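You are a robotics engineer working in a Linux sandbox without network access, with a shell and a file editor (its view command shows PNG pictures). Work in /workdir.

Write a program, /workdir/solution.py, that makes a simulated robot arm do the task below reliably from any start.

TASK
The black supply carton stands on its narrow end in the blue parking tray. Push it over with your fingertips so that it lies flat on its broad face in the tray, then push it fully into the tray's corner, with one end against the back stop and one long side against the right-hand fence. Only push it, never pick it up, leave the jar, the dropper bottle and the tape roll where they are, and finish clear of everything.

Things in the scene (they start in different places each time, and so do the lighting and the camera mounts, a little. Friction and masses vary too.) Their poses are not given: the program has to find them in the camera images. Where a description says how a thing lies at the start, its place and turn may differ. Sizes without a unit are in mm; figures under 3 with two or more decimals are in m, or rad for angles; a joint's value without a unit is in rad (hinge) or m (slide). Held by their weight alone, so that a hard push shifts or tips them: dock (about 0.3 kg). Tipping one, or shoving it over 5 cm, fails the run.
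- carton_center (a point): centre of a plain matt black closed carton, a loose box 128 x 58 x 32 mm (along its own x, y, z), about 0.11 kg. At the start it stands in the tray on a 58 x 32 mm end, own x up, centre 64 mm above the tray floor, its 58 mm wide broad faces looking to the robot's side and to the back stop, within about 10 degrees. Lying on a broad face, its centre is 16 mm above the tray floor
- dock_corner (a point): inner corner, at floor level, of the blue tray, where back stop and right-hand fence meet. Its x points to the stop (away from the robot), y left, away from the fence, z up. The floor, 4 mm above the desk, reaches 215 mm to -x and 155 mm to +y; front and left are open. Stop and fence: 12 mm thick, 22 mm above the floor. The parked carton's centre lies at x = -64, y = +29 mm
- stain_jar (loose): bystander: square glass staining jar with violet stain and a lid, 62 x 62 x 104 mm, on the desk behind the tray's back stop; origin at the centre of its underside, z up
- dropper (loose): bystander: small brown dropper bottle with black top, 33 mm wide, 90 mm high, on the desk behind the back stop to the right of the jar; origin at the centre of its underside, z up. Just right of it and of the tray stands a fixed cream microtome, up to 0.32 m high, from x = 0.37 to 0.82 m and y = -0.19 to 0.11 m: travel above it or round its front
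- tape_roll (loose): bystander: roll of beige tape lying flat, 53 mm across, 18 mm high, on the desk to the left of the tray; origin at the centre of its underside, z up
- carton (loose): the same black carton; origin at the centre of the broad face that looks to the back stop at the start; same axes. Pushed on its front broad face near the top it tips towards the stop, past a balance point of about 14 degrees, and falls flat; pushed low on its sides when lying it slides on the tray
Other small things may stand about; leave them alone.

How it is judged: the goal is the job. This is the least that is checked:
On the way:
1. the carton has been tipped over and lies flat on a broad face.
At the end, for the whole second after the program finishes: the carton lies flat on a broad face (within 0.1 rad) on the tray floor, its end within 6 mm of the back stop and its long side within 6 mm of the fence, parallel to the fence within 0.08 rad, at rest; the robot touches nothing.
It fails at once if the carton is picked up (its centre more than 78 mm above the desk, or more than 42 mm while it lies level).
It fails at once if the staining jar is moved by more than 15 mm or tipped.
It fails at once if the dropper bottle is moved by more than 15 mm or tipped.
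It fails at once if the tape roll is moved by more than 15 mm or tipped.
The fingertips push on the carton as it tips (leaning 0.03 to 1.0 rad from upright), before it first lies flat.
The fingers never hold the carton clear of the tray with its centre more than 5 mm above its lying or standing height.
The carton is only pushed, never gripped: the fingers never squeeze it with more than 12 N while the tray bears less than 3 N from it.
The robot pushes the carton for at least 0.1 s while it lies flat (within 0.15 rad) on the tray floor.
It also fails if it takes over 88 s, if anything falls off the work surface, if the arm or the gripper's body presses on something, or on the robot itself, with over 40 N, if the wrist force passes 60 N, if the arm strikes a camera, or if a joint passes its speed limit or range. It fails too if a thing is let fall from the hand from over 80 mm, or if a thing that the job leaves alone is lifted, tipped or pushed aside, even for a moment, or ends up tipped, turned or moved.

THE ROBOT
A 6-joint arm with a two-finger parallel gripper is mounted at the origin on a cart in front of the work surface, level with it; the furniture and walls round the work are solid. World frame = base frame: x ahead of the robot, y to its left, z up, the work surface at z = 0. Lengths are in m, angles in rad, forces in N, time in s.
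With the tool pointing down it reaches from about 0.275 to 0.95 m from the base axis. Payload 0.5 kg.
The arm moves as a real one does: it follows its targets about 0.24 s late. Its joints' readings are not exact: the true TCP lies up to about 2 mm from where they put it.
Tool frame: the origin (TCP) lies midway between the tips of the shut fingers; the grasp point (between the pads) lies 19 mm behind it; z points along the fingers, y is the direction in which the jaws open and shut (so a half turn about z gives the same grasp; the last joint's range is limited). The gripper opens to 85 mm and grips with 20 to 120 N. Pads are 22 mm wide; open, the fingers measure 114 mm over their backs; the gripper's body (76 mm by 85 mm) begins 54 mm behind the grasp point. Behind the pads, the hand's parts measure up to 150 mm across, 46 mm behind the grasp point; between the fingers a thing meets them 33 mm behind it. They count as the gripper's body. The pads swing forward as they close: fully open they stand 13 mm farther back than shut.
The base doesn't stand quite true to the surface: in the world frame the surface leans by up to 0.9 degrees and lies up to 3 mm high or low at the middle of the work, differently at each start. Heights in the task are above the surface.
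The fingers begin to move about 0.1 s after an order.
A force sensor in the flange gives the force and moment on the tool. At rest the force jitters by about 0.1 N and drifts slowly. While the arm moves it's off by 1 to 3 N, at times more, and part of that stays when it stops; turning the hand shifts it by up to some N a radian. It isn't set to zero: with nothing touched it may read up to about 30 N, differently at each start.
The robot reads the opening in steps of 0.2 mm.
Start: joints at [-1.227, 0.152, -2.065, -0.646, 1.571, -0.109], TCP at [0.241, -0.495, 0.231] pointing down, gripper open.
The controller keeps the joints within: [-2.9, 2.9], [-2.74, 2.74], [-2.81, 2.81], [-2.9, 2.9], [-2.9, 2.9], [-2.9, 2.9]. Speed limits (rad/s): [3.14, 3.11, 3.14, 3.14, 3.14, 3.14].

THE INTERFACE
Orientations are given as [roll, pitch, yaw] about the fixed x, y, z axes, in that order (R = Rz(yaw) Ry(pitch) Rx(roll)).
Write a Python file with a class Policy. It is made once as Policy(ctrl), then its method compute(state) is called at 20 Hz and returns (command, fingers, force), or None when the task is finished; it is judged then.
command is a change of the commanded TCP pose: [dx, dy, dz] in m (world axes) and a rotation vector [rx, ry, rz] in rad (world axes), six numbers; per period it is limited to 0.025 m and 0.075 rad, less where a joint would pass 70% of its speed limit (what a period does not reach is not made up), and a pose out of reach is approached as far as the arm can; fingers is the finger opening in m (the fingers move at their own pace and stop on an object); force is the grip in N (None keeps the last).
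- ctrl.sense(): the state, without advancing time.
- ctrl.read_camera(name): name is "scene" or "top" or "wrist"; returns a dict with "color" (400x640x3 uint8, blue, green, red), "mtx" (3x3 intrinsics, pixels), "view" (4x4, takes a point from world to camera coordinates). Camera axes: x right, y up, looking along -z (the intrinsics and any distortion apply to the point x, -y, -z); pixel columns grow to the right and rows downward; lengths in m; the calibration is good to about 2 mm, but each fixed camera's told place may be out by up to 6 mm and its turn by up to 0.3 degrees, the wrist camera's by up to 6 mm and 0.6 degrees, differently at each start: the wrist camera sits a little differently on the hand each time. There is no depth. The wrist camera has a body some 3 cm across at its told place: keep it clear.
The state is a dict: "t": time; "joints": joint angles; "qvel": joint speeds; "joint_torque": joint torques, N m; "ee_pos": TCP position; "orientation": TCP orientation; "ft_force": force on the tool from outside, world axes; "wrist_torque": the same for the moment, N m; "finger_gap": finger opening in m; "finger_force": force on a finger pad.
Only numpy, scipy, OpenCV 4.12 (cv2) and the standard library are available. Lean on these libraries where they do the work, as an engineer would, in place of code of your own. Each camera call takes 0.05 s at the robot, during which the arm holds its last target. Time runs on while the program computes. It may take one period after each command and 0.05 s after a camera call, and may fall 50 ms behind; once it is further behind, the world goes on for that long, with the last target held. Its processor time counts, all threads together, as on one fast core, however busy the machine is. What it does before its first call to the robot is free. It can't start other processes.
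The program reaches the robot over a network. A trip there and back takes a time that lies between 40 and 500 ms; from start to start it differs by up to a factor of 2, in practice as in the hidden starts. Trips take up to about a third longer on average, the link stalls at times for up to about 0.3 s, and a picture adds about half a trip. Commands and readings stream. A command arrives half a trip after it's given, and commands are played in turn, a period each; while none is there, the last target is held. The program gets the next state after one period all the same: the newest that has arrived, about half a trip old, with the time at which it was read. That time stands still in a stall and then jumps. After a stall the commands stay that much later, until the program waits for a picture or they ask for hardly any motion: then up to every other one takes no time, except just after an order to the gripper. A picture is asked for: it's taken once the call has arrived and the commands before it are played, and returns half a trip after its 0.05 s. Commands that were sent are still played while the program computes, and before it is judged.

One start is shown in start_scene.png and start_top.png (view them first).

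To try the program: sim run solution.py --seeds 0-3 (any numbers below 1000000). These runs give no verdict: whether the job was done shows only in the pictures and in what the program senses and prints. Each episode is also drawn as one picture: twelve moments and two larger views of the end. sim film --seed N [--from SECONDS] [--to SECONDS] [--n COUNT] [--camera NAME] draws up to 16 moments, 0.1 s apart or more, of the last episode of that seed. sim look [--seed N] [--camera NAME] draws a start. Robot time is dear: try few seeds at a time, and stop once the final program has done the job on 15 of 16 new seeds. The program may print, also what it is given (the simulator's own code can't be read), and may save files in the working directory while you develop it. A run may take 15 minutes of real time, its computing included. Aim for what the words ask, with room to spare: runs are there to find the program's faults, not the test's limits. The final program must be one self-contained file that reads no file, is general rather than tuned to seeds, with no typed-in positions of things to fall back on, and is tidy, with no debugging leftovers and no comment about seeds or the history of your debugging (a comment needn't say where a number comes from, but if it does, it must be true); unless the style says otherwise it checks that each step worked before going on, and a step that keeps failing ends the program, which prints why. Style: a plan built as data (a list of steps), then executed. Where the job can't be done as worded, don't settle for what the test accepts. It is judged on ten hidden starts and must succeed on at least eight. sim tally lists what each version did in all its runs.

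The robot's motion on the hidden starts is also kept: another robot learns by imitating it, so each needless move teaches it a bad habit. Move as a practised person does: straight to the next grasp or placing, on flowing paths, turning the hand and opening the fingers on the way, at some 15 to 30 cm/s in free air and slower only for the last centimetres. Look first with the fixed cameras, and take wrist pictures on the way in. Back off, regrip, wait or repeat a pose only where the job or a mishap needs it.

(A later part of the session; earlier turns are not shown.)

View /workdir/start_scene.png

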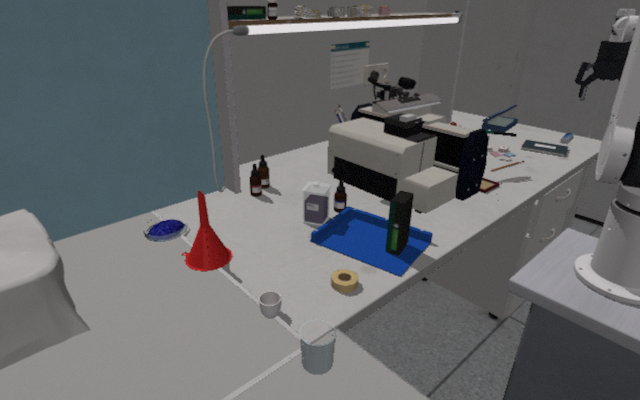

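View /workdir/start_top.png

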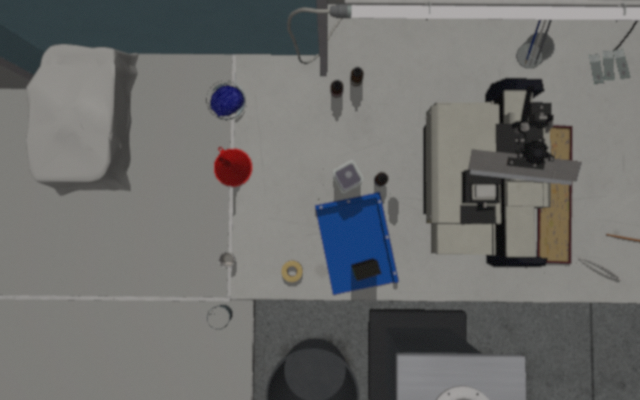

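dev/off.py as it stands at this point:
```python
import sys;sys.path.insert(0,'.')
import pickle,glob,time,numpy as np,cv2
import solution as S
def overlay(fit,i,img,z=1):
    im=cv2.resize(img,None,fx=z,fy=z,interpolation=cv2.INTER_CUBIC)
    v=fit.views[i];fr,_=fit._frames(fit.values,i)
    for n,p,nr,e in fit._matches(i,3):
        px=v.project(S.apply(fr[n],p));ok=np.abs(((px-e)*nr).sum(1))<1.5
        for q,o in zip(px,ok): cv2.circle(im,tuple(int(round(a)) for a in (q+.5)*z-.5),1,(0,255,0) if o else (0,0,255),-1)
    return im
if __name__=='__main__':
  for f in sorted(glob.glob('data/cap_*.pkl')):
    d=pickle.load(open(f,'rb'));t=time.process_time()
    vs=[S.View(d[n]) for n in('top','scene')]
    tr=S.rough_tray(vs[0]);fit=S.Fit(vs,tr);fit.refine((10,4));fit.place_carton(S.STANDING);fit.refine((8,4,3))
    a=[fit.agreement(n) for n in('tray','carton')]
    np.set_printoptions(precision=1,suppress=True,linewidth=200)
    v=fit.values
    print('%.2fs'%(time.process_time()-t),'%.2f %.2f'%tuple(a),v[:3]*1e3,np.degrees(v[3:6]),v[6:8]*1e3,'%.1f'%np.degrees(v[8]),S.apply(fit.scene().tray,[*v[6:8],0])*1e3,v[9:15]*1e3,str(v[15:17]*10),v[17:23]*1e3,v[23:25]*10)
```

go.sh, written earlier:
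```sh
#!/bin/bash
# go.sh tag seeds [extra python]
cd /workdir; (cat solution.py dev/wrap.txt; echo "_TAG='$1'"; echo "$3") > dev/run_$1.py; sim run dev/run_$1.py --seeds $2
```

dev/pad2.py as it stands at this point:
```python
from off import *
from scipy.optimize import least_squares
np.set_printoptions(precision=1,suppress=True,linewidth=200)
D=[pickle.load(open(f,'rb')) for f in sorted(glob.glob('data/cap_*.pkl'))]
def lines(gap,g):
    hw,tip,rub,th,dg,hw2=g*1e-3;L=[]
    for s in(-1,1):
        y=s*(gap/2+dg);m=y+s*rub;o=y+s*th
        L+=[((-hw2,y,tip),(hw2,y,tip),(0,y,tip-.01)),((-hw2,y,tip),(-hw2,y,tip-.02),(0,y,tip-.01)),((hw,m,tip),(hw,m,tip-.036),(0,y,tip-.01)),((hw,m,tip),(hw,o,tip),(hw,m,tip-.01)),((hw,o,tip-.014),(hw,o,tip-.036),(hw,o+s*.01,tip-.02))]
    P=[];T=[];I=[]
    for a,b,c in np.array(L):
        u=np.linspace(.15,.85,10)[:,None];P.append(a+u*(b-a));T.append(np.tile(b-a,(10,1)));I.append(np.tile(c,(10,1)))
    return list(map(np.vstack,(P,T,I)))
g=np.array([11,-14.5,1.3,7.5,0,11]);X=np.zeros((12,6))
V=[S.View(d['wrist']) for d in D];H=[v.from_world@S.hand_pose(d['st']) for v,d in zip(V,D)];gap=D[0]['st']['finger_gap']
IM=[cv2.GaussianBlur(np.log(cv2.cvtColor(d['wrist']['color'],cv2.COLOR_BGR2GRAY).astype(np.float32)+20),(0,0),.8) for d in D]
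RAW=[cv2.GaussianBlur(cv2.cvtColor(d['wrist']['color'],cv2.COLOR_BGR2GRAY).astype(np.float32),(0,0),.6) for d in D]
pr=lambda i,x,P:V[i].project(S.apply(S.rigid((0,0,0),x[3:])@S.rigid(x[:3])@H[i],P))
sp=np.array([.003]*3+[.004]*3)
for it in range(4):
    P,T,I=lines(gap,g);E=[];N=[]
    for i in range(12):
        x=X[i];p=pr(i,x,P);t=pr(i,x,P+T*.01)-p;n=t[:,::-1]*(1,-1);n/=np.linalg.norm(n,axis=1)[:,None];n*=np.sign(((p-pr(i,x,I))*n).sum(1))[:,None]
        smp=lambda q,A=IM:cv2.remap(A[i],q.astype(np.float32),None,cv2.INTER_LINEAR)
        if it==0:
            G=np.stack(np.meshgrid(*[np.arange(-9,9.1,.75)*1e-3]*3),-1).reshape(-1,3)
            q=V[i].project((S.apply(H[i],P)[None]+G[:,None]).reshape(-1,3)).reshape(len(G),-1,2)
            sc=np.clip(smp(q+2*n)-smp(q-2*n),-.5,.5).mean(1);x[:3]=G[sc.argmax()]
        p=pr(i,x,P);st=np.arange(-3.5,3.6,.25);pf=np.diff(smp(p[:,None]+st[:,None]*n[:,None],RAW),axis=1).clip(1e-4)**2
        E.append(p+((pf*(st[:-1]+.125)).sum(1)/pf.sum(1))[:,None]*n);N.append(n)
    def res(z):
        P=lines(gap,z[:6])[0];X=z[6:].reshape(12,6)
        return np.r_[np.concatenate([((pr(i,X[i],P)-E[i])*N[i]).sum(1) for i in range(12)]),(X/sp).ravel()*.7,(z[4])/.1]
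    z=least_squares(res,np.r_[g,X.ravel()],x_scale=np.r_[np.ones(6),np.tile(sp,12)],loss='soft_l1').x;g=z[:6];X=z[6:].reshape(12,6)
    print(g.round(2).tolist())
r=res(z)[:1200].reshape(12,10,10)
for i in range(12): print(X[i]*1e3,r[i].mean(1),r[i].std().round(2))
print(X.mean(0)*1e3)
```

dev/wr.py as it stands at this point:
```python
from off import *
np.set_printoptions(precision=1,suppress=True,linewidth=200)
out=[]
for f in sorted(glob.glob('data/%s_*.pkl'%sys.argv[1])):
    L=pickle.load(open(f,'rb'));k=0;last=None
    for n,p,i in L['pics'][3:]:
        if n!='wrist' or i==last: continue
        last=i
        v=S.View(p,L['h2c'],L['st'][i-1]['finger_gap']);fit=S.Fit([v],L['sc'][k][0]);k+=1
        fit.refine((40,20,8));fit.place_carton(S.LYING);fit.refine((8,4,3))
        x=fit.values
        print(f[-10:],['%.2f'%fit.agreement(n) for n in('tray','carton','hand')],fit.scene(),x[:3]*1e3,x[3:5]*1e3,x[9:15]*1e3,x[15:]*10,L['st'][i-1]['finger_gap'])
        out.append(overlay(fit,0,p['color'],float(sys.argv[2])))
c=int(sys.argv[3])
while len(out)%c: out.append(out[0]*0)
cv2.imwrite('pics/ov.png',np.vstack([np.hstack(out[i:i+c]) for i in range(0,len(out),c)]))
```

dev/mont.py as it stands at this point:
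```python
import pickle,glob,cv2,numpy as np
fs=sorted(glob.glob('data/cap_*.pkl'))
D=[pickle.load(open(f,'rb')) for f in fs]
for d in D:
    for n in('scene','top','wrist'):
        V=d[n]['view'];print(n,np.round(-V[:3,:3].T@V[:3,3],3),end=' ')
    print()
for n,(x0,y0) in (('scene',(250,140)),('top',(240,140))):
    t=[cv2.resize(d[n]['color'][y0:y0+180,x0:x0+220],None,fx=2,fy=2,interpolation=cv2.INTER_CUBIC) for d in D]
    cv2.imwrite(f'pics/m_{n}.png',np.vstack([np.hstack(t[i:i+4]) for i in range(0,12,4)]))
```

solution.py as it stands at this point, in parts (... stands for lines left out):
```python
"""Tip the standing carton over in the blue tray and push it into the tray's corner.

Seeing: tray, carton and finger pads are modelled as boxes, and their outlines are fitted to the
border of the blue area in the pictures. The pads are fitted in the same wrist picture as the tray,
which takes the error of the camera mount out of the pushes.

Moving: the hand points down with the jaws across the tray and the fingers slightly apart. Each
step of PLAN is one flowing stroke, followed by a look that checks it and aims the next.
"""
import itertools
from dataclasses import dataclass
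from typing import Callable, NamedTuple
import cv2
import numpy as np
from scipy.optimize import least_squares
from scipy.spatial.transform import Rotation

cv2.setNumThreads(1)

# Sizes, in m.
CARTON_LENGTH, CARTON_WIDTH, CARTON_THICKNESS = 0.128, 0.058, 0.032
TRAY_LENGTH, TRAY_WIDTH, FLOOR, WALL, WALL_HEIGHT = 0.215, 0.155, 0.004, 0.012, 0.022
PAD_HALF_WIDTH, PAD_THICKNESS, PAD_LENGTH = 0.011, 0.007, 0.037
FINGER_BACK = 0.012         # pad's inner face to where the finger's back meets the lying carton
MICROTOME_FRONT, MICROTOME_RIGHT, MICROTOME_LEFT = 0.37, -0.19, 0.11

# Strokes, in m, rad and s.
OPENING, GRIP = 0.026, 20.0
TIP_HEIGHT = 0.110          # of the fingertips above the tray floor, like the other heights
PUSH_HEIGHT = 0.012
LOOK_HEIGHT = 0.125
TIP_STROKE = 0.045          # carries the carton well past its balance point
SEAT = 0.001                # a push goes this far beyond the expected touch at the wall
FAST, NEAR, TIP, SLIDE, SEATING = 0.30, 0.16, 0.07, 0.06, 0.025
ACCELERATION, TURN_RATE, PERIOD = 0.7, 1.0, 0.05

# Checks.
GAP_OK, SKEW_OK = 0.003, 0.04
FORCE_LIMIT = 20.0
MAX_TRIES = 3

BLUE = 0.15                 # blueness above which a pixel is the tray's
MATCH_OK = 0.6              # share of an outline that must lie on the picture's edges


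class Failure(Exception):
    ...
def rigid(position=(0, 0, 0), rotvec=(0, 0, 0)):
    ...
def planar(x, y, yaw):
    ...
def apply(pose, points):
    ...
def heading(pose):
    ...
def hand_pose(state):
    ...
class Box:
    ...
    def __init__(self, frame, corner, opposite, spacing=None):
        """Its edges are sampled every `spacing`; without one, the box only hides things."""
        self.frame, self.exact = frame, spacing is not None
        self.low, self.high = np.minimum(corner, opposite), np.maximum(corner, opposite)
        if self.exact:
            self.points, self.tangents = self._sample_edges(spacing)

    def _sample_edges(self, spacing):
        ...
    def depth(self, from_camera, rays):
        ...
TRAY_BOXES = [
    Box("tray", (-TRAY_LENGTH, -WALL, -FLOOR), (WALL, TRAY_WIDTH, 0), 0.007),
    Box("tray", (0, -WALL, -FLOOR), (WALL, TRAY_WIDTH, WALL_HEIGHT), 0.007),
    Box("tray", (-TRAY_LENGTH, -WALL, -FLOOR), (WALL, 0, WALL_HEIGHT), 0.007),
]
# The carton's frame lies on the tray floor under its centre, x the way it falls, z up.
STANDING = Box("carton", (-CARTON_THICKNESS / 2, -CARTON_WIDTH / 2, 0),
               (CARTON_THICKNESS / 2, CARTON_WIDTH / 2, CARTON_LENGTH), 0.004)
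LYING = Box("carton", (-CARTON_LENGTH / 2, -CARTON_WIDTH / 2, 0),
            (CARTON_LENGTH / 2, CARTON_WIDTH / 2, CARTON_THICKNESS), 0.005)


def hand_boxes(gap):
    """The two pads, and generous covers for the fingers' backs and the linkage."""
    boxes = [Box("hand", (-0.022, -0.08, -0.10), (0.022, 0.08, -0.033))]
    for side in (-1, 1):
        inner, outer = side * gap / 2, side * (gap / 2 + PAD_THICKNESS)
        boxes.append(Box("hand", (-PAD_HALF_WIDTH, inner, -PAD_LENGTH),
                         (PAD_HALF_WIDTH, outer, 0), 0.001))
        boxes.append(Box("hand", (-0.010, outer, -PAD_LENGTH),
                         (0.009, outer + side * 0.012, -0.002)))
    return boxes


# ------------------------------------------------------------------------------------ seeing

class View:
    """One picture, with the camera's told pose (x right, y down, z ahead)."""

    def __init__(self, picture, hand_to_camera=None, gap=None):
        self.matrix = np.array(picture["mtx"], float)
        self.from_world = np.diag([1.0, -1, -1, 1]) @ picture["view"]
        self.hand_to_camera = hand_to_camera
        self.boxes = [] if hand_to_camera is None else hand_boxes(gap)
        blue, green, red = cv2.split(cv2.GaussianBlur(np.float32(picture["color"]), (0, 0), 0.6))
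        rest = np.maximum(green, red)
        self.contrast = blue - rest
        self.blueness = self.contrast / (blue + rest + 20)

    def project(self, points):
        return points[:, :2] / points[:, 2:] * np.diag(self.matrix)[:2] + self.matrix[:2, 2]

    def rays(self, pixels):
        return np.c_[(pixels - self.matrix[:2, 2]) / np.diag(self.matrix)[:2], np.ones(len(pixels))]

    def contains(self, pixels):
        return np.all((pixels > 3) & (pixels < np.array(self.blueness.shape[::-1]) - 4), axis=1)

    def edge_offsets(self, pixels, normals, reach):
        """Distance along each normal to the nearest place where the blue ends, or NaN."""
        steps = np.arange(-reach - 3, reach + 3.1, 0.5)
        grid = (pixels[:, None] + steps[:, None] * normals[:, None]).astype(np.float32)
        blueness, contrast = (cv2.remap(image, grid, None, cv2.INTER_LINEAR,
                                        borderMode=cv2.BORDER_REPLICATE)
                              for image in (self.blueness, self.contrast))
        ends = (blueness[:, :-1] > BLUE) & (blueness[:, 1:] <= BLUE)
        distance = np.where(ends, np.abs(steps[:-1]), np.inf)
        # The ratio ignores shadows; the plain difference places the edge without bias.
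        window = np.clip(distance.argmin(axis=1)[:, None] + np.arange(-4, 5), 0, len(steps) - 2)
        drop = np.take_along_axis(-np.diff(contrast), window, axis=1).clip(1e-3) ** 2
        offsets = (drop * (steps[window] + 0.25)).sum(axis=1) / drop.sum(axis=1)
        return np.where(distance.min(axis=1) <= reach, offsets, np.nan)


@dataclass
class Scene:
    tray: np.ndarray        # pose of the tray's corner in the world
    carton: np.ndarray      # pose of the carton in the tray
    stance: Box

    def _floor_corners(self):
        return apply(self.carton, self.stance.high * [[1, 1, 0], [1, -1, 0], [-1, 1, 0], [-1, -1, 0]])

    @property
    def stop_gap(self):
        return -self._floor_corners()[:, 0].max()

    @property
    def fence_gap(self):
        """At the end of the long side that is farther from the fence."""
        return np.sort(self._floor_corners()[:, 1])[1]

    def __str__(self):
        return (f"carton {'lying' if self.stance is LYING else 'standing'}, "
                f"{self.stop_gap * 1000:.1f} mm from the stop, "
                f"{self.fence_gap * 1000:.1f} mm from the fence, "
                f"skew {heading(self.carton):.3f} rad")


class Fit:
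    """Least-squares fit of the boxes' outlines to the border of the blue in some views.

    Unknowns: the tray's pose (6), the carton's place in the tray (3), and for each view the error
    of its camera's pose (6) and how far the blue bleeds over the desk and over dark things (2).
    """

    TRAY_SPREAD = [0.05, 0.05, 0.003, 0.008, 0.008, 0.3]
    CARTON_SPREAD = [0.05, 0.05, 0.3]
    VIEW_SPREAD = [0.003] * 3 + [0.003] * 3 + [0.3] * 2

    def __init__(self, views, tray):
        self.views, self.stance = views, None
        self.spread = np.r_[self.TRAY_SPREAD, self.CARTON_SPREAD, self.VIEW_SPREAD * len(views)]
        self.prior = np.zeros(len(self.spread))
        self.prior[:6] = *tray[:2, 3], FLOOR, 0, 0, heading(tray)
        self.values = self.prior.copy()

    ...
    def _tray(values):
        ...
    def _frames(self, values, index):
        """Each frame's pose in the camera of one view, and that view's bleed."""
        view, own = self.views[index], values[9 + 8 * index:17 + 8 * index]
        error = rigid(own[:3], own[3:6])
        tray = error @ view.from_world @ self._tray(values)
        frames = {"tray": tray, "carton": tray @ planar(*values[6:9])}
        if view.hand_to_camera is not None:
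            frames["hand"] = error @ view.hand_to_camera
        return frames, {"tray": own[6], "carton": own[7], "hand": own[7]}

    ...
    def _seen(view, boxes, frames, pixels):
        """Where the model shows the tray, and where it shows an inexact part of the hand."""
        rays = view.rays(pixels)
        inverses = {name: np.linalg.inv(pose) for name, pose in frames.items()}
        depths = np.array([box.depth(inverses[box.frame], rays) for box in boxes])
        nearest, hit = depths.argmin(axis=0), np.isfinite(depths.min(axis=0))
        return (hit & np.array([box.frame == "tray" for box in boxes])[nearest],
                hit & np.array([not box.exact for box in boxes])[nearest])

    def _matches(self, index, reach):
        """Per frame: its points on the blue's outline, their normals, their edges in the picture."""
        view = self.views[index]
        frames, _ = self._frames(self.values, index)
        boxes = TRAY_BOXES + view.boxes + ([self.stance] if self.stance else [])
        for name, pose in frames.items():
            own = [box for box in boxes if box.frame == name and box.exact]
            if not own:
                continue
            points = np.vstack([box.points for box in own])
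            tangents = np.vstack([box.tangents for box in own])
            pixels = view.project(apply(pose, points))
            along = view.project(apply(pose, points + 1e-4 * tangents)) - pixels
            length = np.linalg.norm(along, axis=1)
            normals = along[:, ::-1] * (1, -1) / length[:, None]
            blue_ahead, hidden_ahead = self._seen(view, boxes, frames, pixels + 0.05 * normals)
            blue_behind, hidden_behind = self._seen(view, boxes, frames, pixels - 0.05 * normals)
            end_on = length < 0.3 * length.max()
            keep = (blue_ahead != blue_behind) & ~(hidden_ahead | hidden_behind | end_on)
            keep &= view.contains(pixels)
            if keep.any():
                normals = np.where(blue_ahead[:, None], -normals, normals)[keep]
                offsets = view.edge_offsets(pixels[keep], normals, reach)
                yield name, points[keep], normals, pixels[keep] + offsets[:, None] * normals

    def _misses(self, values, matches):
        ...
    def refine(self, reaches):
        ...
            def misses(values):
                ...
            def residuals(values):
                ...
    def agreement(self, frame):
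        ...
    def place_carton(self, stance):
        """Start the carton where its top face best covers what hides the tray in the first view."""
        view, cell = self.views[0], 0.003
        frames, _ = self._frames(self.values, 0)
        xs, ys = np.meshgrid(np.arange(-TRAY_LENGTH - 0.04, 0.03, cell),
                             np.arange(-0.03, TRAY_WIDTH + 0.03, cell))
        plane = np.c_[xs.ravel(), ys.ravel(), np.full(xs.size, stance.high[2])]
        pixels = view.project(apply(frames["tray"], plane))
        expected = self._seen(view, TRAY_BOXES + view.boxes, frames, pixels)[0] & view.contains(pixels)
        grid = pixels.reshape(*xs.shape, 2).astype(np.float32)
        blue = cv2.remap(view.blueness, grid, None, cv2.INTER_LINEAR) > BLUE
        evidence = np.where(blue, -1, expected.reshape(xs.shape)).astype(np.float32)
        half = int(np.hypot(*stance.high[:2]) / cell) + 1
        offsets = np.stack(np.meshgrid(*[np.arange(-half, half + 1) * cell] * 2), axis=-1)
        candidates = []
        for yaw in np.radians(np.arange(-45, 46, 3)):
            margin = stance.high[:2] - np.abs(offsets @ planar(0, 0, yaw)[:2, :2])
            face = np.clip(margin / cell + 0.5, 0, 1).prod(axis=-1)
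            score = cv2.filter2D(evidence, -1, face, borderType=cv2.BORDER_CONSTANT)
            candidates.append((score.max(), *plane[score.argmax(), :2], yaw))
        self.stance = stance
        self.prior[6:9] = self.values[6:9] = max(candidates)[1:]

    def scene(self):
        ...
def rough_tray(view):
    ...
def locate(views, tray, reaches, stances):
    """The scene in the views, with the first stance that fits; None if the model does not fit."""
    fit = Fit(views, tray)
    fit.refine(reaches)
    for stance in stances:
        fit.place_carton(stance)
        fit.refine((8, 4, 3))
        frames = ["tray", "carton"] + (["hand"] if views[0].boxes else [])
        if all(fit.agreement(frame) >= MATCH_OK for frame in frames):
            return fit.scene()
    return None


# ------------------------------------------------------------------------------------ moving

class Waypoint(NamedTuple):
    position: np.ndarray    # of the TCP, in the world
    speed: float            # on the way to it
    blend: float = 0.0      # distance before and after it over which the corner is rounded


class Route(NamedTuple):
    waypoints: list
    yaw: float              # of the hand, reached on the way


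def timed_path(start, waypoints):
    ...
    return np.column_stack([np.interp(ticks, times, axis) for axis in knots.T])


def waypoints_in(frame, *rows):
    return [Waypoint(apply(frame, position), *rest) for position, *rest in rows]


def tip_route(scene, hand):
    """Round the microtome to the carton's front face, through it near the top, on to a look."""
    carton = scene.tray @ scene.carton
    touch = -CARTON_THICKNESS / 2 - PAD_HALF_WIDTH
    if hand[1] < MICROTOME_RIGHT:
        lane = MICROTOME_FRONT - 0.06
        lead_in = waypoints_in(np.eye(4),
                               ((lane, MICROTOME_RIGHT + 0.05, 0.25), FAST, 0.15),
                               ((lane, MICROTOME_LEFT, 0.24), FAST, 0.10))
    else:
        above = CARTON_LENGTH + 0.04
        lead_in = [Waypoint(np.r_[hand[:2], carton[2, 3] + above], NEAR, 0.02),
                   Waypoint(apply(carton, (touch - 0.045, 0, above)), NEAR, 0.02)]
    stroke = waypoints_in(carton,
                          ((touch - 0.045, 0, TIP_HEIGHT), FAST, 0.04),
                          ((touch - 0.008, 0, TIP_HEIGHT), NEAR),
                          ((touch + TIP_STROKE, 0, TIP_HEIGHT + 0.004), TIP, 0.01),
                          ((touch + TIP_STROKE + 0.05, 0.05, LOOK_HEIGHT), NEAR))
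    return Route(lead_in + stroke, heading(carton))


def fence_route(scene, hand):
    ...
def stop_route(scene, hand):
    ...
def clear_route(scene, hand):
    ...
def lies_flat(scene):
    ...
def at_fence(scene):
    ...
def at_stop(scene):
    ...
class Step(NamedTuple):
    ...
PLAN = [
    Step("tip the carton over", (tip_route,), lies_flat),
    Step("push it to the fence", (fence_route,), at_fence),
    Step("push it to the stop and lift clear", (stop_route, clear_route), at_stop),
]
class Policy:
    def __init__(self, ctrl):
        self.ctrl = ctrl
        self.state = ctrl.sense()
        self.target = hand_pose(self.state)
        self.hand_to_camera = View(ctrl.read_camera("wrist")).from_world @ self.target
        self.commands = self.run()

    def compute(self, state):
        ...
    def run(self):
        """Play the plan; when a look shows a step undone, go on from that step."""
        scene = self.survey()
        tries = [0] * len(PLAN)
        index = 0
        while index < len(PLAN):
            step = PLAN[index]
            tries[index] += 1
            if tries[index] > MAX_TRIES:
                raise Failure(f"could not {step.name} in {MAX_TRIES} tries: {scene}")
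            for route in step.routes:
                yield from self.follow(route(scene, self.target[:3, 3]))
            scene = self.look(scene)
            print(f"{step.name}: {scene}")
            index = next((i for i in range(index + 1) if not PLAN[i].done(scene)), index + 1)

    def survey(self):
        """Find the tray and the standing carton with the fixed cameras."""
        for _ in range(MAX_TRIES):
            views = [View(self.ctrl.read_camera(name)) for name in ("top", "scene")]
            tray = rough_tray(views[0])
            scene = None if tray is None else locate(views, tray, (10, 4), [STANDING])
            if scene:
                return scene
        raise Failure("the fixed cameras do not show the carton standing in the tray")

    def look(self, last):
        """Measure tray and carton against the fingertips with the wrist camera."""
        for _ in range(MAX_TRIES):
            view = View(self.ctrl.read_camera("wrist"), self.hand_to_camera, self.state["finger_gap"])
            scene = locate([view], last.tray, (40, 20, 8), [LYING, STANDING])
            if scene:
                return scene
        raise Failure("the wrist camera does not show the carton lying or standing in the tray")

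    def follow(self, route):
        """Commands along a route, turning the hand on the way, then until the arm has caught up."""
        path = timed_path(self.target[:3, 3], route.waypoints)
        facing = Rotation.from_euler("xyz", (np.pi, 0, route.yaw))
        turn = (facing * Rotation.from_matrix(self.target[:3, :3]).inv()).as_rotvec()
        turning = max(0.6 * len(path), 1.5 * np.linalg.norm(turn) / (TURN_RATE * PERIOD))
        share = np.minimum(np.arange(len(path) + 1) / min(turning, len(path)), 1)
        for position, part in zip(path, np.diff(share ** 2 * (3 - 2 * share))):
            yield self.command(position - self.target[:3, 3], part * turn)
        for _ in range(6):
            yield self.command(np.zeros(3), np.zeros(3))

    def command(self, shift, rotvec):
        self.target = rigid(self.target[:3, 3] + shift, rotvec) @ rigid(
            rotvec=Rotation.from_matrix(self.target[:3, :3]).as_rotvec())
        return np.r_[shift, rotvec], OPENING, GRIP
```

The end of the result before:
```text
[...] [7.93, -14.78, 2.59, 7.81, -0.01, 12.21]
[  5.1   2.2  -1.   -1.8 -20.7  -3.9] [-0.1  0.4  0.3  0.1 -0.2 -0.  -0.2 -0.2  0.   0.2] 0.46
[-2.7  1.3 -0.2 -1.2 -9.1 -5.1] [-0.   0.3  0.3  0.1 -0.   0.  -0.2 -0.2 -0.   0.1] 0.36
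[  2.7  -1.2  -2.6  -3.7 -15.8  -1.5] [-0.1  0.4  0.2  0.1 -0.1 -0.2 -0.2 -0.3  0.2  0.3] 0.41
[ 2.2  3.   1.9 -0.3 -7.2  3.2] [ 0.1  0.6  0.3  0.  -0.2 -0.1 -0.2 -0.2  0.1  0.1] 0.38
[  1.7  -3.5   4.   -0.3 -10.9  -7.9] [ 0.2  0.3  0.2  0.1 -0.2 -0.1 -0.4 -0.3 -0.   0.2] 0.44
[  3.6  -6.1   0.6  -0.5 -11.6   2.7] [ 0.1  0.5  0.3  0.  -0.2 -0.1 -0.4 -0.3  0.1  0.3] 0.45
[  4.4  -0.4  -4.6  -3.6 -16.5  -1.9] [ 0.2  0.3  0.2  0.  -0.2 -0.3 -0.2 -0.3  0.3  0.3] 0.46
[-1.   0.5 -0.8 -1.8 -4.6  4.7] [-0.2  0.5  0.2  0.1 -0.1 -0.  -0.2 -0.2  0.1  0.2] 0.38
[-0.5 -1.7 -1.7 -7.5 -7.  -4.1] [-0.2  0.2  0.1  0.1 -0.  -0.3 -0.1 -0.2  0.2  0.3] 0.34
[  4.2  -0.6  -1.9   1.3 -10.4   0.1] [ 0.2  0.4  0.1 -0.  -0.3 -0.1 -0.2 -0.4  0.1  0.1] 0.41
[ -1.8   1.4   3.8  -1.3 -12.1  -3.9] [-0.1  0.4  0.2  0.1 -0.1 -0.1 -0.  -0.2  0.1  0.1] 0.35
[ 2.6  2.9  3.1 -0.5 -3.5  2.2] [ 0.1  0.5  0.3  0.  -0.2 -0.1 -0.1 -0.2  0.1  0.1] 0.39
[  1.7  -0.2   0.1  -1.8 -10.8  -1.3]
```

```bash
cd /workdir; python3 - <<'E'
s=open('dev/pad2.py').read()
s=s.replace("hw,tip,rub,th,dg,hw2=g*1e-3","hw,tip,rub,th,dg,hw2,tl,tr,k1=g*1e-3")
s=s.replace("    return list(map(np.vstack,(P,T,I)))","    P,T,I=map(np.vstack,(P,T,I));P[:,1]+=(P[:,2]-tip)*np.where(P[:,1]<0,-tl,tr);return P,T,I")
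s=s.replace("g=np.array([11,-14.5,1.3,7.5,0,11])","g=np.array([11,-14.5,1.3,7.5,0,11,0,0,0]);W=np.array(eval(sys.argv[1]))")
s=s.replace("z[:6]","z[:9]").replace("z[6:]","z[9:]").replace("np.ones(6)","np.ones(9)").replace("(z[4])/.1]","W*np.r_[z[4],z[0]-z[5],z[6],z[7],z[6]-z[7],z[8]]]")
s=s.replace("pr=lambda i,x,P:V[i].project(S.apply(S.rigid((0,0,0),x[3:])@S.rigid(x[:3])@H[i],P))","""def pr(i,x,P,k=None):
    k=g[8] if k is None else k
    c=S.apply(S.rigid((0,0,0),x[3:])@S.rigid(x[:3])@H[i],P);c[:,:2]*=1+k*1e-3*((c[:,:2]/c[:,2:])**2).sum(1)[:,None];return V[i].project(c)""").replace("pr(i,X[i],P)-E","pr(i,X[i],P,z[8])-E")
s=s.replace("for i in range(12): print(X[i]*1e3,r[i].mean(1),r[i].std().round(2))","print(r.mean((0,2)),r.std(),X.std(0)*1e3, r.mean(0)[[0,2,4,5,7,9]])").replace("    print(g.round(2).tolist())","print(g.round(2).tolist())")
open('dev/pad3.py','w').write(s)
E
for w in "[10,30,30,30,30,30]" "[10,30,0,0,30,30]" "[10,30,0,0,0,30]" "[10,30,0,0,30,0]"; do (OMP_NUM_THREADS=1 python3 dev/pad3.py $w > /tmp/o"$w" )& done; wait; tail -n 20 /tmp/o\[*
```

```text
==> /tmp/o[10,30,0,0,0,30] <==
[10.09, -14.64, 2.52, 7.73, -0.03, 10.09, 1.9, -14.75, 0.0]
[-0.1  0.4  0.2  0.1 -0.1 -0.1 -0.2 -0.3  0.   0.1] 0.32886163376937716 [2.5 2.6 2.6 1.9 4.4 3.8] [[ 0.2 -0.1 -0.1 -0.1 -0.1 -0.2 -0.  -0.  -0.1 -0. ]
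 [ 0.5  0.5  0.4  0.3  0.3  0.2  0.1  0.   0.  -0.1]
 [-0.3 -0.2 -0.3 -0.2 -0.1 -0.  -0.  -0.   0.1  0.2]
 [ 0.5  0.  -0.2 -0.1 -0.2 -0.2 -0.2 -0.3 -0.2 -0.3]
 [-0.8 -0.7 -0.6 -0.5 -0.4 -0.3 -0.1  0.1  0.2  0.3]
 [ 0.4  0.4  0.3  0.3  0.2  0.  -0.  -0.  -0.2 -0.3]]
[ 0.6  2.2  0.8 -0.3 -4.4 -2.1]

==> /tmp/o[10,30,0,0,30,0] <==
[10.11, -13.21, 2.58, 7.74, -0.03, 10.11, -0.56, -0.56, 64.11]
[-0.   0.3  0.3  0.1 -0.  -0.2 -0.2 -0.3  0.1  0.1] 0.31193239013141466 [2.4 2.6 2.5 2.1 4.6 3.7] [[ 0.1 -0.2 -0.2 -0.1 -0.1 -0.1  0.1  0.1  0.   0.1]
 [ 0.5  0.5  0.4  0.4  0.3  0.2  0.2  0.1  0.1 -0. ]
 [-0.2 -0.1 -0.2 -0.2 -0.1  0.  -0.   0.   0.1  0.1]
 [ 0.3 -0.2 -0.4 -0.2 -0.3 -0.2 -0.1 -0.2 -0.1 -0.1]
 [-0.7 -0.7 -0.6 -0.5 -0.4 -0.3 -0.2 -0.1  0.   0.1]
 [ 0.4  0.4  0.2  0.2  0.2  0.  -0.1 -0.1 -0.2 -0.4]]
[ 1.1  2.7  0.9 -0.2 -8.3 -3.6]

==> /tmp/o[10,30,0,0,30,30] <==
[10.09, -14.79, 2.52, 7.72, -0.03, 10.09, -5.71, -5.71, 0.0]
[-0.   0.4  0.2  0.1 -0.1 -0.2 -0.2 -0.2  0.1  0.2] 0.3148380141014652 [2.5 2.6 2.6 2.  5.  3.7] [[ 0.1 -0.1 -0.1 -0.1 -0.1 -0.1  0.   0.1 -0.   0.1]
 [ 0.4  0.4  0.3  0.3  0.2  0.1  0.1  0.   0.  -0.1]
 [-0.3 -0.2 -0.3 -0.3 -0.1 -0.1 -0.1 -0.1 -0.   0.1]
 [ 0.5 -0.  -0.3 -0.1 -0.3 -0.3 -0.3 -0.3 -0.3 -0.4]
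 [-0.7 -0.6 -0.5 -0.4 -0.3 -0.2 -0.1  0.1  0.2  0.3]
 [ 0.5  0.4  0.3  0.3  0.3  0.1  0.   0.1 -0.1 -0.2]]
[  1.8   2.    0.7  -0.9 -11.2  -1.2]

==> /tmp/o[10,30,30,30,30,30] <==
[10.04, -14.64, 2.61, 7.84, -0.02, 10.04, -0.0, -0.0, 0.0]
[-0.   0.4  0.2  0.1 -0.2 -0.2 -0.2 -0.2  0.1  0.2] 0.31997787639186953 [2.5 2.6 2.6 2.3 5.  3.7] [[ 0.1 -0.1 -0.1 -0.1 -0.1 -0.1  0.   0.  -0.   0.1]
 [ 0.6  0.6  0.4  0.4  0.3  0.1  0.1 -0.  -0.1 -0.2]
 [-0.4 -0.3 -0.4 -0.3 -0.2 -0.1 -0.1 -0.   0.   0.2]
 [ 0.4 -0.  -0.3 -0.1 -0.3 -0.3 -0.2 -0.3 -0.3 -0.4]
 [-0.6 -0.5 -0.4 -0.4 -0.3 -0.3 -0.1 -0.   0.   0.1]
 [ 0.4  0.4  0.3  0.3  0.3  0.1  0.1  0.1  0.  -0.1]]
[  1.7   1.7   0.7  -2.7 -10.9  -1.2]
```

```bash
cd /workdir; sed 's/sp=np.array(\[.003\]\*3+\[.004\]\*3)/sp=np.array([.003]*3+[.0001]*3)/' dev/pad3.py > dev/pad4.py; OMP_NUM_THREADS=1 python3 dev/pad4.py "[10,30,30,30,30,30]" | sed -n '1,2p;$p'
python3 - <<'E'
s=open('solution.py').read()
def rep(a,b):
    global s
    assert s.count(a)==1,(a,s.count(a)); s=s.replace(a,b)
rep('''Seeing: tray, carton and finger pads are modelled as boxes, and their outlines are fitted to the
border of the blue area in the pictures. The pads are fitted in the same wrist picture as the tray,
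which takes the error of the camera mount out of the pushes.
''','''Seeing: tray and carton are modelled as boxes, and their outlines are fitted to the border of the
blue area in the pictures. The wrist camera's place on the hand is first measured from the open
finger pads, so that its pictures give the tray's place relative to the fingertips.
''')
rep('''PAD_HALF_WIDTH, PAD_THICKNESS, PAD_LENGTH = 0.011, 0.007, 0.037
''','''PAD_EDGE = 0.011            # TCP to the pads' leading edges
''')
a=s.index('def hand_boxes');b=s.index('# ------------------------------------------------------------------------------------ seeing')
s=s[:a]+'''# What the fingers and their linkage can hide from the wrist camera.
HAND_BOXES = [
    Box("hand", (-0.013, -OPENING / 2 - 0.022, -0.04), (0.013, OPENING / 2 + 0.022, 0.001)),
    Box("hand", (-0.016, -0.08, -0.10), (0.016, 0.08, -0.038)),
]


def pad_edges(gap):
    """Points on the open pads' dark-to-light edges in the hand frame, the edges' directions, and
    for each a point on its dark side. A pad is a black rubber face on a grey plate."""
    half, tip, rubber, thickness = 0.0101, -0.0147, 0.0026, 0.0078
    lines = []
    for side in (-1, 1):
        face, plate, back, beyond = (side * (gap / 2 + y) for y in (0, rubber, thickness, 0.02))
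        middle = (0, face, tip - 0.01)
        lines += [((-half, face, tip), (half, face, tip), middle),
                  ((-half, face, tip), (-half, face, tip - 0.02), middle),
                  ((half, plate, tip), (half, plate, tip - 0.036), middle),
                  ((half, plate, tip), (half, back, tip), (half, plate, tip - 0.01)),
                  ((half, back, tip - 0.014), (half, back, tip - 0.036), (half, beyond, tip - 0.02))]
    share = np.linspace(0.15, 0.85, 10)
    start, end, dark = np.repeat(lines, len(share), axis=0).transpose(1, 0, 2)
    return start + np.tile(share, len(lines))[:, None] * (end - start), end - start, dark


'''+s[b:]
rep('''        self.frame, self.exact = frame, spacing is not None
''','''        self.frame = frame
''')
rep("        if self.exact:\n","        if spacing:\n")
a=s.index('class View:');b=s.index('    def rays(self')
s=s[:a]+'''def sample(image, pixels):
    return cv2.remap(image, np.float32(pixels), None, cv2.INTER_LINEAR,
                     borderMode=cv2.BORDER_REPLICATE)


class Mount(NamedTuple):
    correction: np.ndarray  # from the told wrist camera frame to the true one
    hand: np.ndarray        # pose of the hand in the true one


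class View:
    """One picture, with its camera's pose (x right, y down, z ahead)."""

    def __init__(self, picture, mount=None):
        self.matrix = np.array(picture["mtx"], float)
        self.from_world = np.diag([1.0, -1, -1, 1]) @ picture["view"]
        self.mount = mount
        if mount:
            self.from_world = mount.correction @ self.from_world
        colour = cv2.GaussianBlur(np.float32(picture["color"]), (0, 0), 0.6)
        blue, green, red = cv2.split(colour)
        rest = np.maximum(green, red)
        self.grey = cv2.cvtColor(colour, cv2.COLOR_BGR2GRAY)
        self.contrast = blue - rest
        self.blueness = self.contrast / (blue + rest + 20)

    def project(self, points):
        return points[..., :2] / points[..., 2:] * np.diag(self.matrix)[:2] + self.matrix[:2, 2]

    def project_edges(self, pose, points, tangents):
        """Pixels, unit normals and relative lengths of edge elements in the picture."""
        pixels = self.project(apply(pose, points))
        along = self.project(apply(pose, points + 1e-4 * tangents)) - pixels
        length = np.linalg.norm(along, axis=1)
        return pixels, along[:, ::-1] * (1, -1) / length[:, None], length / length.max()

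'''+s[b:]
rep('''        grid = (pixels[:, None] + steps[:, None] * normals[:, None]).astype(np.float32)
        blueness, contrast = (cv2.remap(image, grid, None, cv2.INTER_LINEAR,
                                        borderMode=cv2.BORDER_REPLICATE)
                              for image in (self.blueness, self.contrast))
''','''        grid = pixels[:, None] + steps[:, None] * normals[:, None]
        blueness, contrast = sample(self.blueness, grid), sample(self.contrast, grid)
''')
rep('''@dataclass
class Scene:''','''def measure_mount(view, state):
    """Shift the wrist camera until the open pads' edges lie on the picture's; None if none do."""
    told = view.from_world @ hand_pose(state)
    points, tangents, dark = pad_edges(state["finger_gap"])
    pixels, normals, _ = view.project_edges(told, points, tangents)
    normals *= np.sign(np.sum((pixels - view.project(apply(told, dark))) * normals, axis=1))[:, None]
    brightness = np.log(view.grey + 20)
    shift = np.zeros(3)
    for cell, count, probe in ((0.0012, 8, 3.0), (0.0004, 4, 1.5), (0.0001, 4, 1.0)):
        shifts = shift + cell * np.array(list(itertools.product(range(-count, count + 1), repeat=3)))
        pixels = view.project(apply(told, points) + shifts[:, None])
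        rise = sample(brightness, pixels + probe * normals) - sample(brightness, pixels - probe * normals)
        best = np.tanh(rise / 0.6).mean(axis=1).argmax()
        shift = shifts[best]
    if np.mean(rise[best] > 0.1) < MATCH_OK:
        return None
    return Mount(rigid(shift), rigid(shift) @ told)


@dataclass
class Scene:''')
rep('''    TRAY_SPREAD = [0.05, 0.05, 0.003, 0.008, 0.008, 0.3]
    CARTON_SPREAD = [0.05, 0.05, 0.3]
    VIEW_SPREAD = [0.003] * 3 + [0.003] * 3 + [0.3] * 2
''','''    TRAY_SPREAD = [0.01, 0.01, 0.003, 0.008, 0.008, 0.05]
    CARTON_SPREAD = [0.05, 0.05, 0.3]
    FIXED_SPREAD = [0.003] * 6 + [0.3] * 2
    WRIST_SPREAD = [0.0001] * 6 + [0.3] * 2
''')
rep('''        self.spread = np.r_[self.TRAY_SPREAD, self.CARTON_SPREAD, self.VIEW_SPREAD * len(views)]
''','''        self.spread = np.concatenate([self.TRAY_SPREAD, self.CARTON_SPREAD] + [
            self.WRIST_SPREAD if view.mount else self.FIXED_SPREAD for view in views])
''')
rep('''        if view.hand_to_camera is not None:
            frames["hand"] = error @ view.hand_to_camera
        return frames, {"tray": own[6], "carton": own[7], "hand": own[7]}
''','''        if view.mount:
            frames["hand"] = view.mount.hand
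        return frames, {"tray": own[6], "carton": own[7]}
''')
rep('''and where it shows an inexact part of the hand."""
''','''and where the hand may be in the way."""
        boxes = boxes + (HAND_BOXES if view.mount else [])
''')
rep('''        nearest, hit = depths.argmin(axis=0), np.isfinite(depths.min(axis=0))
        return (hit & np.array([box.frame == "tray" for box in boxes])[nearest],
                hit & np.array([not box.exact for box in boxes])[nearest])
''','''        nearest = np.array([box.frame for box in boxes])[depths.argmin(axis=0)]
        hit = np.isfinite(depths.min(axis=0))
        return hit & (nearest == "tray"), hit & (nearest == "hand")
''')
rep("TRAY_BOXES + view.boxes + (","TRAY_BOXES + (")
rep("box.frame == name and box.exact]","box.frame == name]")
rep('''            pixels = view.project(apply(pose, points))
            along = view.project(apply(pose, points + 1e-4 * tangents)) - pixels
            length = np.linalg.norm(along, axis=1)
            normals = along[:, ::-1] * (1, -1) / length[:, None]
''','''            pixels, normals, length = view.project_edges(pose, points, tangents)
''')
rep('''            end_on = length < 0.3 * length.max()
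            keep = (blue_ahead != blue_behind) & ~(hidden_ahead | hidden_behind | end_on)
            keep &= view.contains(pixels)
''','''            keep = (blue_ahead != blue_behind) & ~hidden_ahead & ~hidden_behind
            keep &= view.contains(pixels) & (length > 0.3)
''')
rep("TRAY_BOXES + view.boxes, frames","TRAY_BOXES, frames")
rep('''        grid = pixels.reshape(*xs.shape, 2).astype(np.float32)
        blue = cv2.remap(view.blueness, grid, None, cv2.INTER_LINEAR) > BLUE
''','''        blue = (sample(view.blueness, pixels.reshape(*xs.shape, 2)) > BLUE) & expected
''')
rep('''view.contains(pixels)
        blue = ''','''view.contains(pixels)
        expected = expected.reshape(xs.shape)
        blue = ''')
rep("np.where(blue, -1, expected.reshape(xs.shape))","np.where(blue, -1, expected)")
rep('''        frames = ["tray", "carton"] + (["hand"] if views[0].boxes else [])
        if all(fit.agreement(frame) >= MATCH_OK for frame in frames):''','''        if min(fit.agreement("tray"), fit.agreement("carton")) >= MATCH_OK:''')
s=s.replace("PAD_HALF_WIDTH","PAD_EDGE")
rep('''0.004), TIP, 0.01),
                          ((touch + TIP_STROKE + 0.05, 0.05, LOOK_HEIGHT), NEAR))
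    return Route(lead_in + stroke, heading(carton))''','''0.004), TIP, 0.01))
    look = waypoints_in(scene.tray, ((-0.075, scene.carton[1, 3] + 0.055, TIP_HEIGHT), NEAR))
    return Route(lead_in + stroke + look, heading(carton))''')
rep('''        self.hand_to_camera = View(ctrl.read_camera("wrist")).from_world @ self.target
''','''        self.mount = None
''')
rep('''        scene = self.survey()
''','''        self.mount = self.calibrate()
        scene = self.survey()
''')
rep('''    def survey(self):''','''    def calibrate(self):
        """Measure the wrist camera's place on the hand, while the fingers are still open."""
        for _ in range(MAX_TRIES):
            mount = measure_mount(View(self.ctrl.read_camera("wrist")), self.ctrl.sense())
            if mount:
                return mount
        raise Failure("the wrist camera does not show the finger pads")

    def survey(self):''')
rep('''self.hand_to_camera, self.state["finger_gap"])''','''self.mount)''')
rep("(40, 20, 8)","(24, 8)")
open('solution.py','w').write(s)
E
sed -i "s/; s.log\['h2c'\]=s.hand_to_camera//" dev/wrap.txt
cat > dev/wr.py <<'E'
from off import *
np.set_printoptions(precision=1,suppress=True,linewidth=200)
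out=[]
for f in sorted(glob.glob('data/%s_*.pkl'%sys.argv[1])):
    L=pickle.load(open(f,'rb'));k=-1;last=None
    t=time.process_time();m=S.measure_mount(S.View(L['pics'][0][1]),L['st'][0]);print(f,m.correction[:3,3]*1e3,round(time.process_time()-t,3))
    for n,p,i in L['pics'][3:]:
        if n!='wrist': continue
        new=i!=last;k+=new;last=i;t=time.process_time()
        v=S.View(p,m);fit=S.Fit([v],L['sc'][min(k,len(L['sc'])-1)][0])
        fit.refine((24,8));fit.place_carton(S.LYING);fit.refine((8,4,3))
        x=fit.values
        print(' ',['%.2f'%fit.agreement(n) for n in('tray','carton')],fit.scene(),x[:3]*1e3,x[3:6]*1e3,x[15:]*10,round(time.process_time()-t,2))
        if new: out.append(overlay(fit,0,p['color'],float(sys.argv[2])))
c=int(sys.argv[3])
while len(out)%c: out.append(out[0]*0)
cv2.imwrite('pics/ov.png',np.vstack([np.hstack(out[i:i+c]) for i in range(0,len(out),c)]))
E
export OMP_NUM_THREADS=1; python3 dev/wr.py a 1 2; python3 - <<'E'
import sys;sys.path.insert(0,'dev')
from off import *
for f in sorted(glob.glob('data/cap_*.pkl')):
    d=pickle.load(open(f,'rb'));print(np.round(S.measure_mount(S.View(d['wrist']),d['st']).correction[:3,3]*1e3,1))
E
```

```text
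[10.11, -14.68, 2.54, 7.76, -0.02, 10.11, 0.0, -0.0, 0.0]
[ 0.5  0.5  0.4  0.8 -0.5 -1.  -0.3 -0.5 -0.1  0.6] 0.7102123590836444 [2.2 2.6 2.6 0.  0.  0. ] [[ 0.7  0.4  0.5  0.5  0.5  0.4  0.6  0.6  0.4  0.6]
[ 0.3  2.1  0.8 -0.  -0.  -0. ]
data/a_1799224507286.pkl [-3.7  3.4  0.6] 0.035
  ['0.98', '0.86'] carton lying, 30.5 mm from the stop, 43.8 mm from the fence, skew -0.028 rad [635.  302.9  -0.1] [ -7.9  14.7 422.7] [-0.3 -0.2] 0.07
  ['0.98', '0.88'] carton lying, 30.5 mm from the stop, 43.8 mm from the fence, skew -0.028 rad [635.  302.9  -0. ] [ -7.5  14.3 423.3] [-0.3 -0.3] 0.06
  ['0.98', '0.86'] carton lying, 30.5 mm from the stop, 43.8 mm from the fence, skew -0.028 rad [635.1 302.9   0. ] [ -7.2  13.2 423.4] [-0.2  0. ] 0.06
data/a_1799224507862.pkl [2.4 4.3 0.4] 0.027
  ['0.96', '1.00'] carton lying, 15.8 mm from the stop, 62.8 mm from the fence, skew 0.063 rad [655.9 220.2   2.3] [   5.9    6.6 -184. ] [-0.3 -1. ] 0.06
  ['0.96', '1.00'] carton lying, 15.9 mm from the stop, 62.8 mm from the fence, skew 0.063 rad [655.9 220.2   2.3] [   5.6    6.4 -183.9] [-0.4 -1.3] 0.06
  ['0.94', '1.00'] carton lying, 15.9 mm from the stop, 62.8 mm from the fence, skew 0.063 rad [655.9 220.1   2.2] [   5.8    6.9 -184.2] [-0.3 -0.9] 0.06
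[2.4 4.3 0.4]
[-3.7  3.4  0.7]
[ 0.6  1.3 -1.8]
[1.  5.2 2.4]
[ 0.5 -1.8  5.1]
[ 1.7 -3.9  1.5]
[ 2.3  2.1 -3.7]
[-1.9  2.9 -0.4]
[-1.3  1.3 -1.5]
[ 2.7  1.3 -1.2]
[-3.4  3.5  4.5]
[1.9 5.1 3.6]
```

```bash
cd /workdir; python3 - <<'E'
s=open('solution.py').read()
def rep(a,b):
    global s
    assert s.count(a)==1,(a,s.count(a)); s=s.replace(a,b)
rep('''    yaw: float              # of the hand, reached on the way
''','''    yaw: float              # of the hand, reached on the way
    dwell: float = 0.0      # time at the end for the lagging arm to finish a push
''')
a=s.index('def tip_route');b=s.index('    def calibrate(self)')
s=s[:a]+'''def tip_route(scene, hand, _):
    """Round the microtome to the carton's front face, through it near the top, on to its left."""
    carton = scene.tray @ scene.carton
    touch = -CARTON_THICKNESS / 2 - PAD_EDGE
    if hand[1] < MICROTOME_RIGHT:
        lane = MICROTOME_FRONT - 0.06
        lead_in = waypoints_in(np.eye(4),
                               ((lane, MICROTOME_RIGHT + 0.05, 0.25), FAST, 0.15),
                               ((lane, MICROTOME_LEFT, 0.24), FAST, 0.10))
    else:
        x, y, _ = apply(np.linalg.inv(carton), hand)
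        lead_in = waypoints_in(carton,
                               ((x, y, CARTON_LENGTH + 0.04), NEAR, 0.02),
                               ((touch - 0.045, 0, CARTON_LENGTH + 0.04), NEAR, 0.02))
    stroke = waypoints_in(carton,
                          ((touch - 0.045, 0, TIP_HEIGHT), FAST, 0.04),
                          ((touch - 0.008, 0, TIP_HEIGHT), NEAR),
                          ((touch + TIP_STROKE, 0, TIP_HEIGHT + 0.004), TIP, 0.01))
    look = waypoints_in(scene.tray, ((-0.075, scene.carton[1, 3] + 0.06, TIP_HEIGHT), NEAR))
    return Route(lead_in + stroke + look, heading(carton))


def fence_route(scene, hand, extra):
    """Down beside the carton's left side, and across with the back of the right finger."""
    reach = OPENING / 2 + FINGER_BACK
    x, y = scene.carton[:2, 3]
    touch = y + reach + CARTON_WIDTH / 2 / np.cos(heading(scene.carton))
    seated = CARTON_WIDTH + reach - SEAT - extra
    rows = []
    if apply(np.linalg.inv(scene.tray), hand)[2] > CARTON_THICKNESS:
        rows += [((x, touch + CLEARANCE, 0.07), FAST, 0.03),
                 ((x, touch + CLEARANCE, PUSH_HEIGHT), NEAR, 0.014),
                 ((x, touch + 0.004, PUSH_HEIGHT), NEAR)]
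    if touch > seated + 0.012:
        rows += [((x, seated + 0.006, PUSH_HEIGHT), SLIDE)]
    rows += [((x, seated, PUSH_HEIGHT), SEATING)]
    return Route(waypoints_in(scene.tray, *rows), heading(scene.tray), LAG)


def stop_route(scene, hand, extra):
    """Round the carton's near corner to its end, and along the fence to the stop."""
    x, y, z = apply(np.linalg.inv(scene.tray), hand)
    touch = scene.carton[0, 3] - CARTON_LENGTH / 2 - PAD_EDGE
    seated = -CARTON_LENGTH - PAD_EDGE + SEAT + extra
    behind = touch - CLEARANCE
    lane = CARTON_WIDTH / 2 + 0.004     # a little left of the middle keeps the nose at the fence
    if z > CARTON_THICKNESS:
        rows = [((behind, lane, 0.07), FAST, 0.03)]
    else:
        rows = [((x - 0.02, y + CLEARANCE, PUSH_HEIGHT), NEAR, 0.014),
                ((behind, y + CLEARANCE, PUSH_HEIGHT), NEAR, 0.03)]
    rows += [((behind, lane, PUSH_HEIGHT), NEAR, 0.014),
             ((touch - 0.004, lane, PUSH_HEIGHT), NEAR)]
    if touch < seated - 0.012:
        rows += [((seated - 0.006, lane, PUSH_HEIGHT), SLIDE)]
    rows += [((seated, lane, PUSH_HEIGHT), SEATING)]
    return Route(waypoints_in(scene.tray, *rows), heading(scene.tray), LAG)


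def clear_route(scene, hand, _):
    """Off the carton's end and up."""
    x, y, z = apply(np.linalg.inv(scene.tray), hand)
    rows = [((x - 0.012, y, z + 0.006), NEAR, 0.012), ((x - 0.012, y, CLEAR_HEIGHT), FAST)]
    return Route(waypoints_in(scene.tray, *rows), heading(scene.tray))


# -------------------------------------------------------------------------------------- plan

class Step(NamedTuple):
    name: str
    routes: tuple           # each made from the scene, the TCP and any extra length of push
    shortfall: Callable     # of the scene seen afterwards: how far the step is from done, in m


PLAN = [
    Step("tip the carton over", (tip_route,), lambda scene: 0 if scene.stance is LYING else np.inf),
    Step("push it to the fence", (fence_route,), lambda scene: scene.fence_gap),
    Step("push it to the stop", (stop_route, clear_route), lambda scene: scene.stop_gap),
]


class Policy:
    def __init__(self, ctrl):
        self.ctrl = ctrl
        self.state = ctrl.sense()
        self.target = hand_pose(self.state)
        self.mount = None
        self.commands = self.run()

    def compute(self, state):
        self.state = state
        try:
            return next(self.commands, None)
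        except Failure as reason:
            print(f"Stopped: {reason}")
            return None

    def run(self):
        """Play the plan; when a look shows a step undone, go on from that step."""
        self.mount = self.calibrate()
        scene = self.survey()
        tries, extra = [0] * len(PLAN), [0.0] * len(PLAN)
        index = 0
        while index < len(PLAN):
            step = PLAN[index]
            if tries[index] == MAX_TRIES:
                raise Failure(f"could not {step.name} in {MAX_TRIES} tries: {scene}")
            tries[index] += 1
            for route in step.routes:
                yield from self.follow(route(scene, self.target[:3, 3], extra[index]))
            scene = self.look(scene)
            print(f"{step.name}: {scene}")
            if step.shortfall(scene) > GAP_OK:
                extra[index] += min(step.shortfall(scene), MAX_EXTRA)
            undone = (i for i in range(index + 1) if PLAN[i].shortfall(scene) > GAP_OK)
            index = next(undone, index + 1)

'''+s[b:]
a=s.index('    def follow(self')
s=s[:a]+'''    def follow(self, route):
        """Commands along a route, turning the hand on the way; a hard contact ends the job."""
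        path = timed_path(self.target[:3, 3], route.waypoints)
        path = np.pad(path, ((0, round(route.dwell / PERIOD)), (0, 0)), mode="edge")
        facing = Rotation.from_euler("xyz", (np.pi, 0, route.yaw))
        turn = (facing * Rotation.from_matrix(self.target[:3, :3]).inv()).as_rotvec()
        share = np.minimum(np.linspace(0, 1, len(path) + 1) / TURN_SHARE, 1)
        free_force = self.state["ft_force"]
        played = []
        for position, part in zip(path, np.diff(share ** 2 * (3 - 2 * share))):
            if np.linalg.norm(self.state["ft_force"] - free_force) > FORCE_LIMIT:
                yield from (self.command(-move) for move in played[::-1][:round(3 * LAG / PERIOD)])
                raise Failure("the hand ran into something and has backed off")
            played.append(np.r_[position - self.target[:3, 3], part * turn])
            yield self.command(played[-1])

    def command(self, move):
        self.target[:3, 3] += move[:3]
        self.target[:3, :3] = Rotation.from_rotvec(move[3:]).as_matrix() @ self.target[:3, :3]
        return move, OPENING, GRIP
'''
rep("LOOK_HEIGHT = 0.125\n","CLEAR_HEIGHT = 0.125\nCLEARANCE = 0.02            # from the lying carton, when passing it\n")
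rep("ACCELERATION, TURN_RATE, PERIOD = 0.7, 1.0, 0.05\n","ACCELERATION, PERIOD, LAG = 0.7, 0.05, 0.25\nTURN_SHARE = 0.6            # part of a stroke in which the hand turns\n")
rep("GAP_OK, SKEW_OK = 0.003, 0.04\n","GAP_OK = 0.003\nMAX_EXTRA = 0.005           # most that a push is lengthened after falling short\n")
open('solution.py','w').write(s)
E
dev/go.sh b 2-5 'SEAT=-0.006;GAP_OK=0.02'
```

```text
seed 2: ran (13.23 s, 0.19 s of it while the program computed)
  peaks (forces smoothed over 0.04 s; joint_speed as a share of its limit): {'wrist_N': 0.96, 'joint_speed': 0.3}
  printed:
    survey carton standing, 147.5 mm from the stop, 54.0 mm from the fence, skew -0.130 rad [ 6.946e+02  1.828e+02 -2.000e-01] -0.141
      t 5.78 tray moved [-3.9 -0.5 -0.1] -0.0
    tip the carton over: carton lying, 22.5 mm from the stop, 50.4 mm from the fence, skew -0.132 rad
      t 8.03 tray moved [-0.8 -0.2  2.7] -0.002
    push it to the fence: carton lying, 20.1 mm from the stop, 5.9 mm from the fence, skew -0.038 rad
      t 11.62 tray moved [-1.7  0.2 -2.2] 0.002
    push it to the stop: carton lying, 4.6 mm from the stop, 3.7 mm from the fence, skew -0.003 rad
    /workdir/data/b_1799224845059.pkl
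seed 3: ran (9.64 s, 0.31 s of it while the program computed)
  peaks (forces smoothed over 0.04 s; joint_speed as a share of its limit): {'wrist_N': 1.14, 'joint_speed': 0.32}
  printed:
    survey carton standing, 160.5 mm from the stop, 47.2 mm from the fence, skew -0.092 rad [611.8 206.6   2.4] 0.181
      t 5.34 tray moved [-1.4  4.8 -4.1] 0.0
    tip the carton over: carton lying, 36.3 mm from the stop, 44.1 mm from the fence, skew -0.098 rad
    Stopped: the wrist camera does not show the carton lying or standing in the tray
    /workdir/data/b_1799224840766.pkl
seed 4: ran (12.63 s, 0.13 s of it while the program computed)
  peaks (forces smoothed over 0.04 s; joint_speed as a share of its limit): {'wrist_N': 2.09, 'joint_speed': 0.3}
  printed:
    survey carton standing, 149.1 mm from the stop, 46.2 mm from the fence, skew -0.097 rad [639.9 208.6   3.2] -0.148
      t 5.58 tray moved [1.1 2.6 0.2] 0.01
    tip the carton over: carton lying, 23.3 mm from the stop, 43.1 mm from the fence, skew -0.099 rad
      t 7.86 tray moved [-0.2 -0.4  1.8] -0.007
    push it to the fence: carton lying, 22.0 mm from the stop, 4.3 mm from the fence, skew -0.015 rad
      t 11.11 tray moved [-2.4  1.3 -1.5] 0.006
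    push it to the stop: carton lying, 4.4 mm from the stop, 3.9 mm from the fence, skew 0.002 rad
    /workdir/data/b_1799224843563.pkl
seed 5: ran (10.17 s, 0.32 s of it while the program computed)
  peaks (forces smoothed over 0.04 s; joint_speed as a share of its limit): {'wrist_N': 1.06, 'joint_speed': 0.31}
  printed:
    survey carton standing, 161.5 mm from the stop, 47.4 mm from the fence, skew -0.116 rad [523.3 249.4   2.1] -0.014
      t 5.83 tray moved [-4.3  1.6 -2.5] -0.002
    tip the carton over: carton lying, 34.1 mm from the stop, 42.6 mm from the fence, skew -0.130 rad
    Stopped: the wrist camera does not show the carton lying or standing in the tray
    /workdir/data/b_1799224841466.pkl
seed 2 drawn, picture: /workdir/pics/film_18_2.png
seed 3 drawn, picture: /workdir/pics/film_18_3.png
seed 4 drawn, picture: /workdir/pics/film_18_4.png
seed 5 drawn, picture: /workdir/pics/film_18_5.png
4 run
```

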